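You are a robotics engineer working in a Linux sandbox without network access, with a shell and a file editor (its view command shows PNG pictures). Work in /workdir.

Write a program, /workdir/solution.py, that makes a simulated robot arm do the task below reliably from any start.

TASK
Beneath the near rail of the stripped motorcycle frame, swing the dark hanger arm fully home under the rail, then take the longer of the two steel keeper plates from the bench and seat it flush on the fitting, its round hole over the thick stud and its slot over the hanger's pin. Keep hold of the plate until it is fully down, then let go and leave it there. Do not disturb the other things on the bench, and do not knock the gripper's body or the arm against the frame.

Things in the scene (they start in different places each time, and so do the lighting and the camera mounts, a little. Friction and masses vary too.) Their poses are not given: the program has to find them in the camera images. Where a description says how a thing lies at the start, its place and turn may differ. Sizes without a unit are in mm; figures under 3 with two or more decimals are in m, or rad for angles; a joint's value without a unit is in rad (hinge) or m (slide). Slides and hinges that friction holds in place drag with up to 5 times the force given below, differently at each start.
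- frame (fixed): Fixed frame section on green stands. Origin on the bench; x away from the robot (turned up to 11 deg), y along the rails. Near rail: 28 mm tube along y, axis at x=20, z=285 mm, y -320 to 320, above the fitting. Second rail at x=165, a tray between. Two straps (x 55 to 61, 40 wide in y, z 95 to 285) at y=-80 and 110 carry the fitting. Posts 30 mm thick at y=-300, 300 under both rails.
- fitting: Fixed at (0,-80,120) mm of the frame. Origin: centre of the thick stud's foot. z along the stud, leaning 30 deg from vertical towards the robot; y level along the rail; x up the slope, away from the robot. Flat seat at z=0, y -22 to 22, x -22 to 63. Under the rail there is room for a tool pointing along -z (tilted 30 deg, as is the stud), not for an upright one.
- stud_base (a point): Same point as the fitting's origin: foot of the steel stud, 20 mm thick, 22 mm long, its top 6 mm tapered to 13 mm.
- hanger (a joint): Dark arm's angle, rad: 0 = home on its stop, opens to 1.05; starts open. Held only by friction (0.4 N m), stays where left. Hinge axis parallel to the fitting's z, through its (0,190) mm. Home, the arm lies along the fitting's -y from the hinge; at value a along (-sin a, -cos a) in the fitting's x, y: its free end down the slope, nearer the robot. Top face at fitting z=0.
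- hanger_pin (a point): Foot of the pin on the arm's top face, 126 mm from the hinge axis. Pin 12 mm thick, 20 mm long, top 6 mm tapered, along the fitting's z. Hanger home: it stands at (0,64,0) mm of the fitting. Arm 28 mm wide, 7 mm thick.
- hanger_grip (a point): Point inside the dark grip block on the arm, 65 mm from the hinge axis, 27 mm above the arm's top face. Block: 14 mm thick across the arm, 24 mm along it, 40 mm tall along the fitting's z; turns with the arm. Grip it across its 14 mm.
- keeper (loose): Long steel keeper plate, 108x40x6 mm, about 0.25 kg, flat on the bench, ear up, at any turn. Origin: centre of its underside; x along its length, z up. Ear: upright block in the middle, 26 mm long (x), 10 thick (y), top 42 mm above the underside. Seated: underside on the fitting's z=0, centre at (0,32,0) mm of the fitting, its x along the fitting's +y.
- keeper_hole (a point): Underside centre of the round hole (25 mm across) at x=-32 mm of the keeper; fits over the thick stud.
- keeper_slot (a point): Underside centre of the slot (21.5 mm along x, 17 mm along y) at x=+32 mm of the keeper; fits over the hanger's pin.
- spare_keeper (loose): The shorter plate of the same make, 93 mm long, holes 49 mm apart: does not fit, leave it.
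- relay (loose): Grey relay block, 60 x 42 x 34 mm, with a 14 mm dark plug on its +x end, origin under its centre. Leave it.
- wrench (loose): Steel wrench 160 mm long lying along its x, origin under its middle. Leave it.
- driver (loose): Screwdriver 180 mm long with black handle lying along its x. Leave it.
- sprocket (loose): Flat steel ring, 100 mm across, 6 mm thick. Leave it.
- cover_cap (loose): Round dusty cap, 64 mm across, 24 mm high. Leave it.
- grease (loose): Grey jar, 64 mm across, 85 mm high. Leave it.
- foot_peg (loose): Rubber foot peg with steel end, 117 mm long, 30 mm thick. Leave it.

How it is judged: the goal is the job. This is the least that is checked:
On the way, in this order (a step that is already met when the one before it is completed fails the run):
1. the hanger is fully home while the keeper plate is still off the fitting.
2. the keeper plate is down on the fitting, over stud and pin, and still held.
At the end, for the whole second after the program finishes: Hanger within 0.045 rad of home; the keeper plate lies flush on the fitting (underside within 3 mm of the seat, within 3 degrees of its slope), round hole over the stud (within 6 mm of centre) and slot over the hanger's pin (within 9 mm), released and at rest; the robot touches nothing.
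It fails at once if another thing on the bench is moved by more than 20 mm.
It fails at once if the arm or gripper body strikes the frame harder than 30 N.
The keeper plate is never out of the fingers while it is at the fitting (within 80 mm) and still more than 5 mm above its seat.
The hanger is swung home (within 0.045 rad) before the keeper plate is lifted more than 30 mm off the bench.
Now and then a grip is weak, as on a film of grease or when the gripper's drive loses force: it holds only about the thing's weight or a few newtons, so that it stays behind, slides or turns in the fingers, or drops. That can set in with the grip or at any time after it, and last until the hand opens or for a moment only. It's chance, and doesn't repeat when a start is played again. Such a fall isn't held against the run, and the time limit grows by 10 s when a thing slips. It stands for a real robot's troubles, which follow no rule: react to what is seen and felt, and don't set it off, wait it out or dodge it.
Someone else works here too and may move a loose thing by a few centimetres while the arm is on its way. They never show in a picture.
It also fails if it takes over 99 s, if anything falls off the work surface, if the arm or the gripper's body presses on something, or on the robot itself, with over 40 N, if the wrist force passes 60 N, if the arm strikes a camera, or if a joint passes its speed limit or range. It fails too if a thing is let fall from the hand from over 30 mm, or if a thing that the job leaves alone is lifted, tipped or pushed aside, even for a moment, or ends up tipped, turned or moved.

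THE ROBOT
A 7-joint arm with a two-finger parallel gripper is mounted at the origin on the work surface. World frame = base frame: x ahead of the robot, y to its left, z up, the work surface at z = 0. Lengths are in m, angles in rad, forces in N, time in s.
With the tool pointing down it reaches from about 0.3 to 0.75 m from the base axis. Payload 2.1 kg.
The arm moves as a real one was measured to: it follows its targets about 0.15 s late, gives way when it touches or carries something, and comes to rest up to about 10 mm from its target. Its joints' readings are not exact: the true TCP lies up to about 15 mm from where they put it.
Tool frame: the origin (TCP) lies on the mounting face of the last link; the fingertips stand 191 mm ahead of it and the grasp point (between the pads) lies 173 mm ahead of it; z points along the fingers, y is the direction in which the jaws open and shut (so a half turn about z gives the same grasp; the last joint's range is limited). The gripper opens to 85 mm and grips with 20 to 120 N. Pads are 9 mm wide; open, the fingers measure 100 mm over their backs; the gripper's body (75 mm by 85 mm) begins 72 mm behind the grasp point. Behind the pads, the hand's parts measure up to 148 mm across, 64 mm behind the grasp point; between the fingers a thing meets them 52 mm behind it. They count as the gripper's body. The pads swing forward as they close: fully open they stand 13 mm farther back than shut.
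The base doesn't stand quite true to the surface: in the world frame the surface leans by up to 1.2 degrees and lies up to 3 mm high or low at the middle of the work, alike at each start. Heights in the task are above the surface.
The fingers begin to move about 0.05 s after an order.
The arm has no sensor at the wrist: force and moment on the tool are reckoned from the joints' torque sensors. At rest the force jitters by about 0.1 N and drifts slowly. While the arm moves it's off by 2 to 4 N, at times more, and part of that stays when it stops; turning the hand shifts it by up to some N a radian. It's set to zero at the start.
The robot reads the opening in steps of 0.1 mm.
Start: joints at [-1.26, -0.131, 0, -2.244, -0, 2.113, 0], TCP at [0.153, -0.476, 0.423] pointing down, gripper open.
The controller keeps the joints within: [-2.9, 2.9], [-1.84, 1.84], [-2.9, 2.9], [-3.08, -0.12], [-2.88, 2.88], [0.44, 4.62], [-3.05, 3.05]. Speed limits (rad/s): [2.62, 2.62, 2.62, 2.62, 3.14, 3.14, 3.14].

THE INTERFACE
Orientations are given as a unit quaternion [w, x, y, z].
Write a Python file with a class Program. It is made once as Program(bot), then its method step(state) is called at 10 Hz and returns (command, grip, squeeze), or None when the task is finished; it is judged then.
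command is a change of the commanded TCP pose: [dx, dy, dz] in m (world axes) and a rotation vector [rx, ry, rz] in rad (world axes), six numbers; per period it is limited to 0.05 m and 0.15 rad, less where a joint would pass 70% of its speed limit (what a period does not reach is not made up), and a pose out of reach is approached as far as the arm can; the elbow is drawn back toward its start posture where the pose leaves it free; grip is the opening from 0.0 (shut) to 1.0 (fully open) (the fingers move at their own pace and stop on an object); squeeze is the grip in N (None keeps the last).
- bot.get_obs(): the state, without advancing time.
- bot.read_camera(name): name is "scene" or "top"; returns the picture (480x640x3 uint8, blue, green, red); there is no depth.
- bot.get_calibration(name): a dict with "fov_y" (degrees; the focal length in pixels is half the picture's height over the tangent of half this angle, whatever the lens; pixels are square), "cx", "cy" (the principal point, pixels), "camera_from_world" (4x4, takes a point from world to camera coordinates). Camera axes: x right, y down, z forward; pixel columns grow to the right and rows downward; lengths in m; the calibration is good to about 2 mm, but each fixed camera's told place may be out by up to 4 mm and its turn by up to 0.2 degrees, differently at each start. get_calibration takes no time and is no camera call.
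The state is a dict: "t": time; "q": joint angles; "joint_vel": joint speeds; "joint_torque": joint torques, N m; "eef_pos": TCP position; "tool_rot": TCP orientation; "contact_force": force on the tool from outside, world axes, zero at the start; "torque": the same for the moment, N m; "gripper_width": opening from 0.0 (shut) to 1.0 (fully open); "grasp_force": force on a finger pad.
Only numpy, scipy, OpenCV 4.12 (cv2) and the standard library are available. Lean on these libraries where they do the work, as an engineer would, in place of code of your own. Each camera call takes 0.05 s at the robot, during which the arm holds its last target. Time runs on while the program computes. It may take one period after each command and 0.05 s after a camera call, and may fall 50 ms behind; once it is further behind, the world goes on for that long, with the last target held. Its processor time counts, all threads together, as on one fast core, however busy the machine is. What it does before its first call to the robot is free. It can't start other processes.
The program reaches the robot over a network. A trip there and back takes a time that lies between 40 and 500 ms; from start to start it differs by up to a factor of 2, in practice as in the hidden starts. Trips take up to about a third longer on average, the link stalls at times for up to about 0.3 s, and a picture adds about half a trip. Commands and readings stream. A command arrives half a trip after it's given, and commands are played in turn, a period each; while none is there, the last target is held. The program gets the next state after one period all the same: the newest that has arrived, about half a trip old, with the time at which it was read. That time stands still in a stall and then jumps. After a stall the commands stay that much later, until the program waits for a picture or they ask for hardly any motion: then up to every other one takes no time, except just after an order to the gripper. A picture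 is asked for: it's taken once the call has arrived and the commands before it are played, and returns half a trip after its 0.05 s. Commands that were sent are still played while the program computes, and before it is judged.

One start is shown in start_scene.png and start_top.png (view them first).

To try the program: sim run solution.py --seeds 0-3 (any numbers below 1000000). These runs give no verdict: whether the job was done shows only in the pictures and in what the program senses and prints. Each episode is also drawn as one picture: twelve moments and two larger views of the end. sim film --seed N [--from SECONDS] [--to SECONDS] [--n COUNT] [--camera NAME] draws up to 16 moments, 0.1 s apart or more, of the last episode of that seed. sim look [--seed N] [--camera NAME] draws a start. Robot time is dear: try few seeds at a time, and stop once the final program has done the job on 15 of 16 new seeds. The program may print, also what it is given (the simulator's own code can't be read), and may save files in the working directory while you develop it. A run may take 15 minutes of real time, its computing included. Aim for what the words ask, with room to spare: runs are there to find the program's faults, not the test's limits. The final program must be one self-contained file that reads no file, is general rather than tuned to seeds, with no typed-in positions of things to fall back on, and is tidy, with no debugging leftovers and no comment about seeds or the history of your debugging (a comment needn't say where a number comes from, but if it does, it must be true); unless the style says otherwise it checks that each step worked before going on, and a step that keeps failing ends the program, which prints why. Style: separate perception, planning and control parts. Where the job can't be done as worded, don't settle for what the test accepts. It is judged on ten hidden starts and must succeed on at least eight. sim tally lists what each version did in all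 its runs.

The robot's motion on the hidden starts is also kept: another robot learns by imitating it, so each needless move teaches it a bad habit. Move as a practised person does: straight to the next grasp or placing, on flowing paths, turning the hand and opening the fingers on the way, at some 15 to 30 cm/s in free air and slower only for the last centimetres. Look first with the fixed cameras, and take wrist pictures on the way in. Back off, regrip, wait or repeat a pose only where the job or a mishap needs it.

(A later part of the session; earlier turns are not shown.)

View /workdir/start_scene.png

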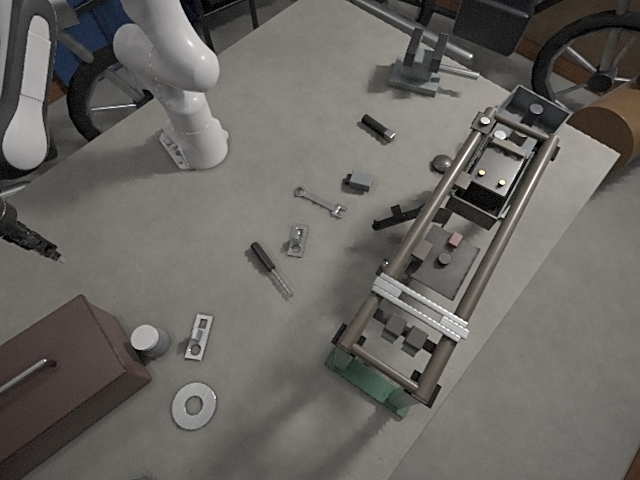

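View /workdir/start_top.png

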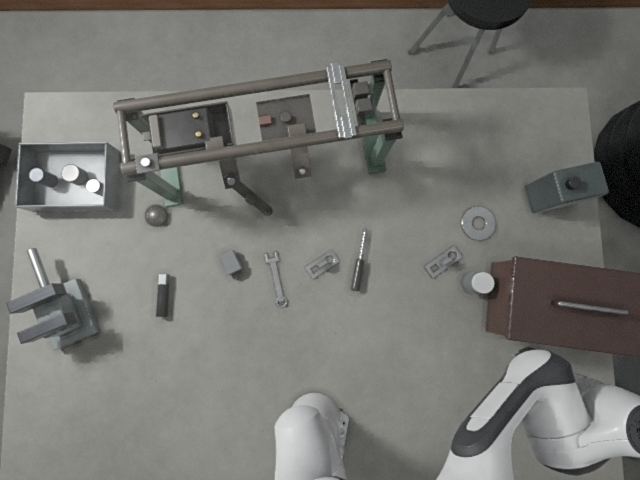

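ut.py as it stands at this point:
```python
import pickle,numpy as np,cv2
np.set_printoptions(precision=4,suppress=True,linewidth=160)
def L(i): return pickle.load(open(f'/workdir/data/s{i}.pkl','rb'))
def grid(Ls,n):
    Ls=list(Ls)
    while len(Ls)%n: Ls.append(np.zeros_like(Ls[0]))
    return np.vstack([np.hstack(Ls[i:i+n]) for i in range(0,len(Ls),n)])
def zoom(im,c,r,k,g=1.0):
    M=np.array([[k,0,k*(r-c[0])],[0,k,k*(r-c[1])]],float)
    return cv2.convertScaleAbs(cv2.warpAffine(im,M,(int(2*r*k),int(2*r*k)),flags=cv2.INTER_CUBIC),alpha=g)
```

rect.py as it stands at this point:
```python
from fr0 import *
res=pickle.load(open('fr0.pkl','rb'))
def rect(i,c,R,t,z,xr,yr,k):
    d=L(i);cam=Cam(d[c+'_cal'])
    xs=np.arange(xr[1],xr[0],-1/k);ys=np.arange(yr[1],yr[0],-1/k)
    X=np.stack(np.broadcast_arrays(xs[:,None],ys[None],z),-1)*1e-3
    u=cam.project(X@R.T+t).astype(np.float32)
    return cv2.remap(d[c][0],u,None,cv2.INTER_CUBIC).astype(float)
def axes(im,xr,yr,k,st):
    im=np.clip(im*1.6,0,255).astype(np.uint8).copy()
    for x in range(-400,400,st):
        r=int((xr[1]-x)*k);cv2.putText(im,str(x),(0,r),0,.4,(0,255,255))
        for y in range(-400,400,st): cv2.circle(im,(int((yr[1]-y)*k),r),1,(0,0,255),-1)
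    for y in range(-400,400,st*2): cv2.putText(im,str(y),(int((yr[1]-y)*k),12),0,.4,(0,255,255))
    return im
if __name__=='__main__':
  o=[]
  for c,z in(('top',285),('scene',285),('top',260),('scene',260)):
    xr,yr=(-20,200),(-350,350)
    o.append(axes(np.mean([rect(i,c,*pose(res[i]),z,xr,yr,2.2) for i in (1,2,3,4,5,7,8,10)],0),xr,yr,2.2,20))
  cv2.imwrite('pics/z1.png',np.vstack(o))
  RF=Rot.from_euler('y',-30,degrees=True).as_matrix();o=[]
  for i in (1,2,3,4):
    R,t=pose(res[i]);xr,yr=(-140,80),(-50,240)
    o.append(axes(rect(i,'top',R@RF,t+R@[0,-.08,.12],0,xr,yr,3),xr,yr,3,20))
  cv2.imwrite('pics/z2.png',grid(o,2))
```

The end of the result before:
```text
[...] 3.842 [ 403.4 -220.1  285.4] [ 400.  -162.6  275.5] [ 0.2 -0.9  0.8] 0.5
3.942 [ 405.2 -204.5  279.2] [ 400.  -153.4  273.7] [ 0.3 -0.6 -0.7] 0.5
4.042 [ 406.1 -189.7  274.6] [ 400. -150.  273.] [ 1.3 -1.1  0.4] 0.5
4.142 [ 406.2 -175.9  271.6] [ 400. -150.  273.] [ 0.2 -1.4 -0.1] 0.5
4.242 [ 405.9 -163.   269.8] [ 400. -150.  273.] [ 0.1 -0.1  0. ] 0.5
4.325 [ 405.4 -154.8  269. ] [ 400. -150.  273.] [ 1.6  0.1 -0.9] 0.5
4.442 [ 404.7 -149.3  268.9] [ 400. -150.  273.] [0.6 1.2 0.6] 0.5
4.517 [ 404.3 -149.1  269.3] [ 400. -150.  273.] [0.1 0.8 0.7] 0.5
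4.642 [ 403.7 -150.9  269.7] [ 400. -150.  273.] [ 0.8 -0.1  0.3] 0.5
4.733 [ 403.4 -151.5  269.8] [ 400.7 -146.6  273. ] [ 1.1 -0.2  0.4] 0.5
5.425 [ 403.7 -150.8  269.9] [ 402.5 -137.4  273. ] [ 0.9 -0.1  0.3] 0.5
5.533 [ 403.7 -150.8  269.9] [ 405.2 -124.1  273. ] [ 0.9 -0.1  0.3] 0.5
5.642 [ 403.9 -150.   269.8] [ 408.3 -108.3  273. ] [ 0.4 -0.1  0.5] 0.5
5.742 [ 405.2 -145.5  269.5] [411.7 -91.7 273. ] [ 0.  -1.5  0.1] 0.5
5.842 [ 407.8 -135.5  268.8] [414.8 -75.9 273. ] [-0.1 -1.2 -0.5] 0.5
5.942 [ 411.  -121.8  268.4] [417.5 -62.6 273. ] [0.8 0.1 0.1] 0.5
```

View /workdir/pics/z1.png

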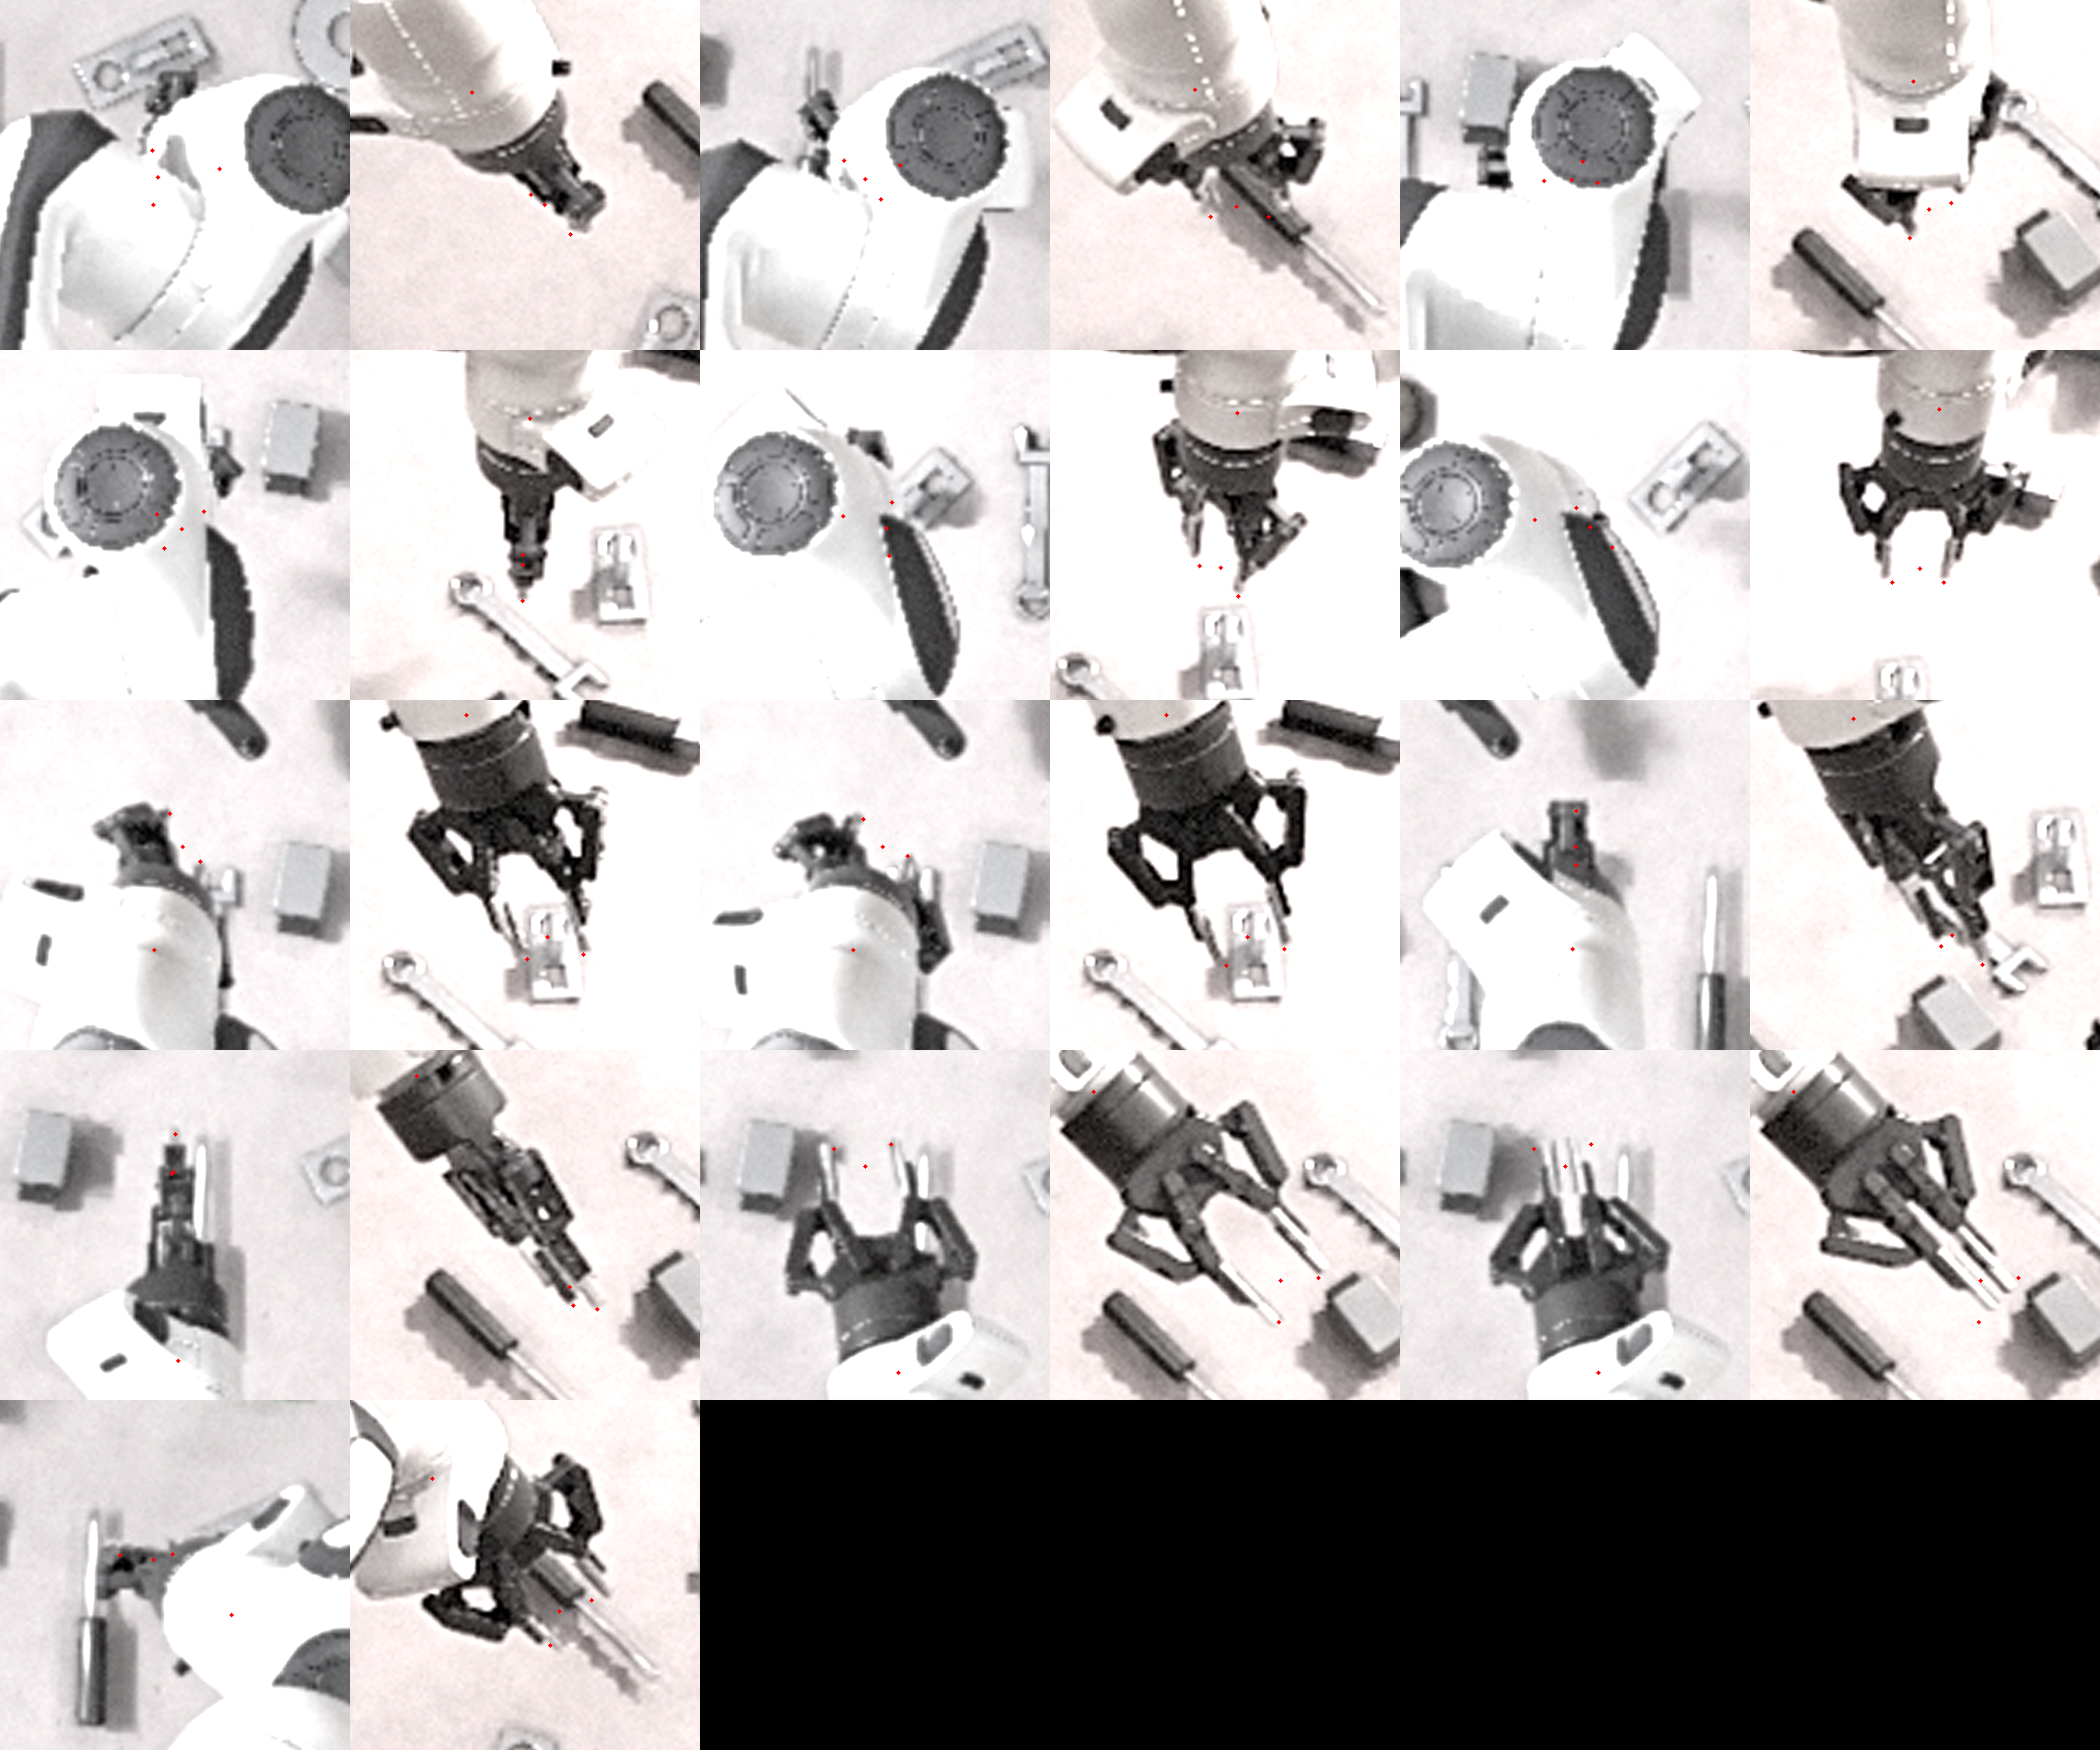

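```bash
cd /workdir; mkdir -p src; cat > src/a_geom.py <<'E'
import cv2
import numpy as np
from scipy.optimize import least_squares
from scipy.spatial import ConvexHull
from scipy.spatial.transform import Rotation

cv2.setNumThreads(1)
MM = 1e-3
DEG = np.pi / 180


# ----------------------------------------------------------------------------------------------
# Geometry: poses are 4x4 matrices, bodies are unions of convex solids
# ----------------------------------------------------------------------------------------------

def pose(xyz=(0, 0, 0), rotvec=(0, 0, 0)):
    T = np.eye(4)
    T[:3, :3] = cv2.Rodrigues(np.array(rotvec, float))[0]
    T[:3, 3] = xyz
    return T


def planar(x, y, yaw):
    return pose((x, y, 0), (0, 0, yaw))


def inverse(T):
    return np.linalg.inv(T)


def apply(T, points):
    return np.asarray(points) @ T[:3, :3].T + T[:3, 3]


def difference(A, B):
    """Shift and rotation vector, in world axes, that take pose B to pose A."""
    return np.r_[A[:3, 3] - B[:3, 3], Rotation.from_matrix(A[:3, :3] @ B[:3, :3].T).as_rotvec()]


def displaced(T, delta):
    """Pose T shifted and turned about its own origin by delta, in world axes."""
    moved = pose(T[:3, 3] + delta[:3], delta[3:])
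    moved[:3, :3] = moved[:3, :3] @ T[:3, :3]
    return moved


def unit(v):
    return v / np.maximum(np.linalg.norm(v, axis=-1, keepdims=True), 1e-12)


def box(xs, ys, zs):
    """Corners of a box; this and the shapes below take mm and give m."""
    return np.array([(x, y, z) for x in xs for y in ys for z in zs]) * MM


def ring(centre, radius, axis=2, sides=16):
    angle = np.arange(sides) * 2 * np.pi / sides
    flat = np.c_[np.cos(angle), np.sin(angle), 0 * angle] * radius
    return (np.roll(flat, axis + 1, axis=1) + centre) * MM


def cylinder(start, end, radius, end_radius=None):
    """A cylinder or cone along one of the coordinate axes."""
    axis = int(np.argmax(np.abs(np.subtract(end, start))))
    return np.r_[ring(start, radius, axis), ring(end, end_radius or radius, axis)]


def rectangle(xs, ys, z):
    return box(xs, ys, (z,))[[0, 1, 3, 2]]


def sample_segments(starts, ends, spacing):
    """Points along segments, and the segment that each one lies on."""
    counts = np.maximum(np.round(np.linalg.norm(ends - starts, axis=1) / spacing), 1).astype(int)
    index = np.repeat(np.arange(len(counts)), counts)
    share = (np.arange(len(index)) - (np.cumsum(counts) - counts)[index] + 0.5) / counts[index]
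    return starts[index] + share[:, None] * (ends - starts)[index], index


class Body:
    """Convex solids, each given by its corners, and closed lines drawn on them."""

    def __init__(self, solids, marks=()):
        planes, ends, normals = [], [], []
        for corners in solids:
            hull = ConvexHull(corners)
            planes.append(np.unique(hull.equations.round(6), axis=0))
            for face, others in enumerate(hull.neighbors):
                for k, other in enumerate(others):
                    pair = hull.equations[[face, other], :3]
                    if other > face and pair[0] @ pair[1] < 0.9999:
                        ends.append(corners[np.delete(hull.simplices[face], k)])
                        normals.append(pair)
        self.planes = np.concatenate(planes).astype(np.float32)
        self.first_plane = np.cumsum([0] + [len(p) for p in planes[:-1]])
        self.ends, self.normals = np.array(ends), np.array(normals)
        self.marks = np.array([edge for line in marks for edge in zip(line, np.roll(line, -1, 0))])

    def _heights(self, points):
        return self.planes[:, :3] @ np.asarray(points, np.float32).T + self.planes[:, 3:]

    def distance(self, points):
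        """A lower bound on each point's distance from the body, negative inside."""
        return np.maximum.reduceat(self._heights(points), self.first_plane).min(axis=0)

    def hides(self, points, eye, behind_too=False):
        """Whether the line of sight from each point to the eye passes through the body."""
        height = self._heights(points)
        fall = height - self._heights([eye])
        crossing = height / np.where(np.abs(fall) < 1e-9, 1e-9, fall)
        enter = np.maximum.reduceat(np.where(fall > 0, crossing, -np.inf), self.first_plane)
        leave = np.minimum.reduceat(np.where(fall > 0, np.inf, crossing), self.first_plane)
        return ((enter < leave) & (behind_too | (leave > 0))).any(axis=0)

    def outline(self, eye, spacing, merged):
        """Visible points on the solids' outlines, with outward directions across the line of sight.

        With merged, only the outline of the whole body is given.
        """
        facing = np.einsum("efk,ek->ef", self.normals, eye - self.ends[:, 0]) > 0
        rim = facing[:, 0] != facing[:, 1]
        ends = self.ends[rim]
        points, index = sample_segments(ends[:, 0], ends[:, 1], spacing)
        out = unit(np.cross((ends[:, 1] - ends[:, 0])[index], points - eye))
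        out *= np.sign(np.sum(out * self.normals[rim].sum(axis=1)[index], axis=1))[:, None]
        seen = ~self.hides(points + out * (4 * MM if merged else 1 * MM), eye, merged)
        return points[seen], out[seen]

    def lines(self, eye, spacing):
        """Visible points on the marks, with directions across them."""
        points, index = sample_segments(self.marks[:, 0], self.marks[:, 1], spacing)
        across = unit(np.cross((self.marks[:, 1] - self.marks[:, 0])[index], points - eye))
        seen = ~self.hides(points + (0, 0, 0.5 * MM), eye)
        return points[seen], across[seen]
E
cat > src/c_edges.py <<'E'


# ----------------------------------------------------------------------------------------------
# Perception: models are fitted to the edges in the two fixed cameras' pictures
# ----------------------------------------------------------------------------------------------

class Camera:
    def __init__(self, calibration):
        self.focal = 240 / np.tan(calibration["fov_y"] * DEG / 2)
        self.centre = np.array([calibration["cx"], calibration["cy"]])
        self.told = np.array(calibration["camera_from_world"], float)
        self.correct(np.zeros(6))

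    def correct(self, error):
        """Allow for an error in the told place and turn."""
        self.from_world = pose(error[:3], error[3:]) @ self.told
        self.eye = -self.from_world[:3, :3].T @ self.from_world[:3, 3]

    def project(self, points):
        local = apply(self.from_world, points)
        return self.focal * local[..., :2] / local[..., 2:] + self.centre

    def back_project(self, pixel, plane, height):
        """The point at a height above a plane that shows at the pixel, in the plane's coordinates."""
        T = inverse(self.from_world @ plane)
        ray = T[:3, :3] @ np.append((pixel - self.centre) / self.focal, 1)
        return T[:3, 3] + ray * (height - T[2, 3]) / ray[2]


class Picture:
    def __init__(self, camera, image):
        self.camera, self.image = camera, image
        self.grey = cv2.GaussianBlur(cv2.cvtColor(image, cv2.COLOR_BGR2GRAY).astype(np.float32), (0, 0), 0.7)
        self.gradient = cv2.merge([cv2.Sobel(self.grey, -1, 1, 0, ksize=1, scale=0.5),
                                   cv2.Sobel(self.grey, -1, 0, 1, ksize=1, scale=0.5)])

    def slope(self, pixels, normals):
        """Grey levels per pixel along the normals, for a two-dimensional array of pixels."""
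        gradient = cv2.remap(self.gradient, pixels.astype(np.float32), None, cv2.INTER_LINEAR)
        return gradient[..., 0] * normals[..., 0] + gradient[..., 1] * normals[..., 1]


class Edges:
    """The points of a body's edges that one picture should show, and where it does show them."""

    def __init__(self, picture, T, points, across, occluders=(), dark=False, contrast=6.0):
        self.picture, self.dark, self.contrast = picture, dark, contrast
        seen = np.ones(len(points), bool)
        for body, placed in occluders:
            to_body = inverse(placed)
            eye = apply(to_body, picture.camera.eye)
            for side in (-3 * MM, 3 * MM):
                seen &= ~body.hides(apply(to_body @ T, points + side * across), eye)
        self.points, self.across = points[seen], across[seen]
        self.found = self.normals = np.zeros((0, 2))
        self.weights = np.zeros(0)

    def __len__(self):
        return len(self.points)

    def place(self, T):
        """Pixels and picture normals with the body at T."""
        pixels = self.picture.camera.project(apply(T, self.points))
        beside = self.picture.camera.project(apply(T, self.points + MM * self.across))
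        return pixels, unit(beside - pixels)

    def response(self, pixels, normals):
        slope = self.picture.slope(pixels, normals)
        return np.maximum(slope, 0) if self.dark else np.abs(slope)

    def support(self, T, shifts=((0.0, 0.0),)):
        """How many of the points lie on an edge, for each shift in the picture."""
        if not len(self):
            return np.zeros(len(shifts))
        pixels, normals = self.place(T)
        response = self.response(pixels + np.asarray(shifts)[:, None], normals)
        return (response / (response + self.contrast)).sum(axis=1)

    def match(self, T, reach):
        """Find the edge within reach pixels of each point."""
        if not len(self):
            return
        pixels, self.normals = self.place(T)
        offsets = np.linspace(-reach, reach, 41)
        response = self.response(pixels[:, None] + offsets[:, None] * self.normals[:, None],
                                 self.normals[:, None])
        response = cv2.GaussianBlur(response, (0, 1), 0.3 / (offsets[1] - offsets[0]))
        peaks = np.zeros_like(response)
        middle = response[:, 1:-1]
        peaks[:, 1:-1] = middle * ((middle >= response[:, :-2]) & (middle >= response[:, 2:]))
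        best = (peaks * np.exp(-(offsets / reach) ** 2)).argmax(axis=1)
        strength = peaks[np.arange(len(best)), best]
        self.found = pixels + offsets[best, None] * self.normals
        self.weights = strength / (strength + self.contrast)

    def misses(self, T):
        """Weighted distances to the matched edges, in pixels, with outliers flattened."""
        pixels = self.picture.camera.project(apply(T, self.points))
        miss = np.sum((pixels - self.found) * self.normals, axis=1)
        return self.weights * np.sign(miss) * 0.7 * np.sqrt(np.log1p((miss / 0.7) ** 2))


def fit(edges, poses_of, start, mean, spread, reaches):
    """Fit parameters to the edges, given their mean and spread beforehand.

    poses_of maps the parameters to a body pose for each set of edges. The spread is a vector of
    standard deviations or a covariance's Cholesky factor; the factor after the fit is returned too.
    """
    spread = np.diag(spread) if np.ndim(spread) == 1 else spread

    def residuals(z):
        return np.concatenate([e.misses(T) for e, T in zip(edges, poses_of(mean + spread @ z))] + [z])

    z = np.linalg.solve(spread, start - mean)
    for reach in reaches:
        for e, T in zip(edges, poses_of(mean + spread @ z)):
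            e.match(T, reach)
        result = least_squares(lambda step: residuals(z + step), 0 * z, method="lm", max_nfev=4, ftol=1e-3)
        z = z + result.x
    covariance = spread @ inverse(result.jac.T @ result.jac) @ spread.T
    return mean + spread @ z, np.linalg.cholesky(covariance)
E
cat > fr1.py <<'E'
from ut import *
exec(open('src/a_geom.py').read()+open('src/c_edges.py').read())
FIT=pose((0,-.08,.12),(0,-30*DEG,0))
parts=dict(rail1=cylinder((20,-320,285),(20,320,285),14),rail2=cylinder((165,-320,285),(165,320,285),14),
 t1=cylinder((25,310,285),(160,310,285),9),t2=cylinder((25,-310,285),(160,-310,285),9),
 tab1=box((20,61),(-100,-60),(282,288)),tab2=box((20,61),(90,130),(282,288)),red=box((82,103),(-25,5),(248,260)),
 seat=apply(FIT,box((-22,63),(-22,22),(-6,0))),seat2=apply(FIT,box((-22,63),(168,212),(-13,-7))),
 stud=apply(FIT,cylinder((0,0,16),(0,0,22),10,6.5)),cap=apply(FIT,cylinder((0,190,1),(0,190,5),11)),
 tray=box((45,140),(-118,2),(242,245)),knob=cylinder((92,-58,245),(92,-58,260),13),bat=box((50,134),(120,240),(200,285)),
 st1=box((55,61),(-100,-60),(95,283)),st2=box((55,61),(90,130),(95,283)))
res=pickle.load(open('fr0.pkl','rb'))
def draw(im,ed,T,k,col=(0,0,255),org=(0,0)):
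    u,n=ed.place(T)
    for p in (u-org+.5)*k-.5: cv2.circle(im,tuple(np.round(p).astype(int).tolist()),1,col,-1)
if __name__=='__main__':
  B=Body(list(parts.values()));single={k:Body([v]) for k,v in parts.items()}
  S=pose((0,0,-.003),(.3*DEG,0,0));out=[];stats={}
  for i in range(12):
    d=L(i);cams=[Camera(d[c+'_cal']) for c in('top','scene')];pics=[Picture(k,d[c][0]) for k,c in zip(cams,('top','scene'))]
    p=res[i];x0=np.r_[p[0]-.013*np.sin(p[3]),p[1]+.013*np.cos(p[3]),p[3],np.zeros(12)]
    def poses(x):
        cams[0].correct(x[3:9]);cams[1].correct(x[9:]);return [S@planar(*x[:3])]*2
    T=poses(x0)[0]
    ed=[Edges(pc,T,*B.outline(apply(inverse(T),pc.camera.eye),.005,False)) for pc in pics]
    x,_=fit(ed,poses,x0,x0,np.r_[.05,.05,.1,np.tile([.003]*3+[.15*DEG]*3,2)],(4,3,2,1.5));T=poses(x)[0]
    print(i,x[:3],(x[3:]*np.tile([1e3]*3+[1/DEG]*3,2)).round(2))
    if i in(1,4):
      for e in ed:
        org=np.array((130,40) if e is ed[0] else (200,110));z=cv2.convertScaleAbs(cv2.resize(e.picture.image[org[1]:org[1]+(200 if e is ed[0] else 340),org[0]:org[0]+380],None,fx=2.6,fy=2.6,interpolation=cv2.INTER_CUBIC),alpha=1.4);draw(z,e,T,2.6,org=org);out.append(z)
    for ci,e in enumerate(ed):
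        e.match(T,2);u,n=e.place(T);m=((e.found-u)*n).sum(1)
        who=np.array([np.abs(b.distance(e.points)) for b in single.values()]).argmin(0)
        for w,a,mm,wt in zip(who,e.across,m,e.weights):
            k=np.abs(a[:2]).argmax()
            if wt>.4: stats.setdefault((list(single)[w],'+-'[int(a[k]<0)]+'xy'[k]),[[],[]])[ci].append(mm*2.3)
  for k in sorted(stats): print(k,[(len(v),round(float(np.median(v)),1),round(float(np.std(v)),1)) if v else None for v in stats[k]])
  cv2.imwrite('pics/z1.png',np.hstack([np.vstack(out[:2]),np.vstack(out[2:])]))
E
python3 fr1.py
```

View /workdir/pics/z1.png

```text
0 [ 0.5854 -0.0503 -0.1795] [-1.69  1.58 -0.03 -0.07 -0.   -0.14 -0.05  0.46 -4.32  0.02  0.05  0.12]
1 [0.65   0.0236 0.1606] [-0.14  1.48  1.58 -0.06 -0.02  0.03  0.82  1.78  1.26 -0.03 -0.15  0.07]
2 [ 0.6678  0.0311 -0.1485] [-0.52 -1.74 -1.03  0.09  0.   -0.05 -1.53 -0.06  1.52  0.14  0.08 -0.02]
3 [0.5865 0.0459 0.0303] [ 0.17  0.04 -1.63 -0.02  0.05  0.05  0.26  0.73  1.52  0.08 -0.09 -0.01]
4 [ 0.6224 -0.0282 -0.1523] [ 0.48  0.19  2.21 -0.04  0.03  0.12  0.24 -1.07 -1.28  0.02  0.01 -0.13]
5 [ 0.6475  0.1537 -0.0786] [ 0.05  0.67 -0.38 -0.02  0.    0.1   0.55  0.29 -0.45 -0.01 -0.09 -0.05]
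6 [ 0.5977  0.0565 -0.0417] [-0.18  0.66 -0.02 -0.02  0.06  0.03  0.36  0.35 -0.58  0.    0.06 -0.06]
7 [ 0.5213 -0.085   0.1333] [ 0.09  0.17  0.46 -0.01  0.04 -0.09  0.14  0.2   0.39  0.02  0.07  0.07]
8 [0.551  0.1017 0.1009] [-0.39  0.67 -2.49 -0.03 -0.02 -0.03  0.32  1.56  0.85 -0.05  0.12 -0.02]
9 [ 0.6115  0.1067 -0.1137] [-0.57 -2.21 -0.04  0.08  0.02  0.01 -1.96 -1.3  -0.11  0.14 -0.   -0.06]
10 [ 0.5384 -0.125  -0.0476] [ 1.3   0.54  1.26 -0.05  0.03  0.09  1.19 -0.72  0.15  0.03  0.04 -0.09]
11 [ 0.6558 -0.0463 -0.1681] [-0.46  0.39  0.3  -0.05  0.03  0.   -0.1   1.17  1.08 -0.02 -0.06  0.02]
('bat', '+x') [(257, -0.9, 0.6), (468, 0.7, 1.7)]
('bat', '+y') [(95, 1.2, 1.4), (129, -0.5, 1.4)]
('bat', '-x') [(44, -0.2, 1.8), (251, -0.7, 1.3)]
('bat', '-y') [(170, 0.3, 1.8), (76, 0.5, 1.8)]
('cap', '+x') [(48, -1.4, 0.8), (43, -2.5, 1.7)]
('cap', '+y') [(60, 0.0, 0.6), (34, 0.0, 1.7)]
('cap', '-x') [(48, -0.9, 0.3), (26, 0.1, 1.8)]
('cap', '-y') [(60, -1.4, 0.4), (22, -3.0, 2.2)]
('knob', '+x') [(45, -1.6, 1.0), (39, -2.3, 2.0)]
('knob', '+y') [(55, -2.3, 0.7), (44, -1.4, 1.0)]
('knob', '-x') [None, (63, -1.8, 1.6)]
('knob', '-y') [(62, 0.0, 1.0), (3, 0.5, 0.2)]
('rail1', '+x') [(906, 0.0, 1.6), (1016, -0.2, 1.4)]
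('rail1', '+y') [(72, -1.5, 1.1), (50, -0.1, 1.4)]
('rail1', '-x') [(1181, -0.2, 1.0), (1354, -0.2, 1.2)]
('rail1', '-y') [(77, 0.5, 1.0), (84, 0.1, 1.4)]
('rail2', '+x') [(1406, 0.0, 1.2), (1268, -0.2, 1.2)]
('rail2', '+y') [(68, -0.9, 1.1), (46, -0.9, 1.5)]
('rail2', '-x') [(1253, 0.0, 0.7), (1186, 0.0, 1.3)]
('rail2', '-y') [(76, 0.2, 0.7), (79, 0.7, 1.5)]
('red', '+x') [(72, -0.7, 0.4), (84, 0.7, 2.1)]
('red', '+y') [(61, -1.4, 1.3), (44, -0.3, 2.4)]
('red', '-x') [(49, 1.8, 2.2), (78, -0.7, 1.0)]
('red', '-y') [(66, -0.7, 1.5), (44, 0.8, 2.2)]
('seat', '+y') [(128, 0.5, 1.7), (38, 0.1, 1.4)]
('seat', '-x') [(85, 0.2, 0.7), (12, -0.2, 1.1)]
('seat', '-y') [(162, 0.0, 0.5), (145, 0.0, 1.6)]
('seat2', '+x') [None, (59, 1.8, 2.4)]
('seat2', '+y') [(138, -0.9, 0.7), (104, -0.2, 1.8)]
('seat2', '-x') [(76, 0.0, 1.3), (45, 0.9, 1.8)]
('seat2', '-y') [(119, 0.0, 0.9), (181, 0.7, 1.2)]
('st1', '+x') [None, (114, -0.9, 1.3)]
('st1', '+y') [(78, 0.6, 1.0), (7, -0.9, 0.6)]
('st1', '-x') [None, (144, -0.5, 1.3)]
('st1', '-y') [(50, 0.2, 1.5), (30, -0.7, 1.5)]
('st2', '+x') [None, (132, -1.4, 1.7)]
('st2', '-x') [(2, -0.2, 0.5), (187, 0.2, 1.4)]
('st2', '-y') [(151, -0.2, 1.4), (6, -1.0, 0.3)]
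('stud', '+x') [(37, -3.2, 2.2), (18, -1.8, 1.4)]
('stud', '+y') [(48, -1.4, 0.8), (10, 0.8, 0.9)]
('stud', '-x') [(38, -1.7, 1.2), (7, 0.5, 1.2)]
('stud', '-y') [(31, -2.5, 1.6), (5, -0.5, 1.4)]
('t1', '+y') [(188, -0.5, 1.1), (236, 0.7, 1.7)]
('t1', '-y') [(249, -0.2, 0.6), (258, -0.5, 1.1)]
('t2', '+y') [(224, -0.2, 1.2), (220, 0.0, 1.1)]
('t2', '-y') [(276, 0.5, 0.3), (239, -0.2, 1.2)]
('tab1', '+x') [(96, -0.9, 0.5), (102, -1.4, 1.1)]
('tab1', '+y') [(72, 0.9, 0.9), (54, -0.2, 1.5)]
('tab1', '-y') [(71, -0.2, 0.6), (58, -1.2, 1.9)]
('tab2', '+x') [(76, -0.5, 0.8), (67, -1.4, 1.0)]
('tab2', '+y') [(48, 0.1, 0.7), (49, 0.0, 1.5)]
('tab2', '-y') [(72, -0.2, 0.7), (52, -2.0, 2.1)]
('tray', '+x') [(5, -2.8, 0.6), (71, 3.4, 1.5)]
('tray', '+y') [(167, 2.1, 0.7), (58, 2.8, 1.0)]
('tray', '-x') [(17, 2.3, 3.3), (64, -0.5, 1.1)]
('tray', '-y') [(2, 0.8, 1.7), (85, 1.6, 1.3)]
```

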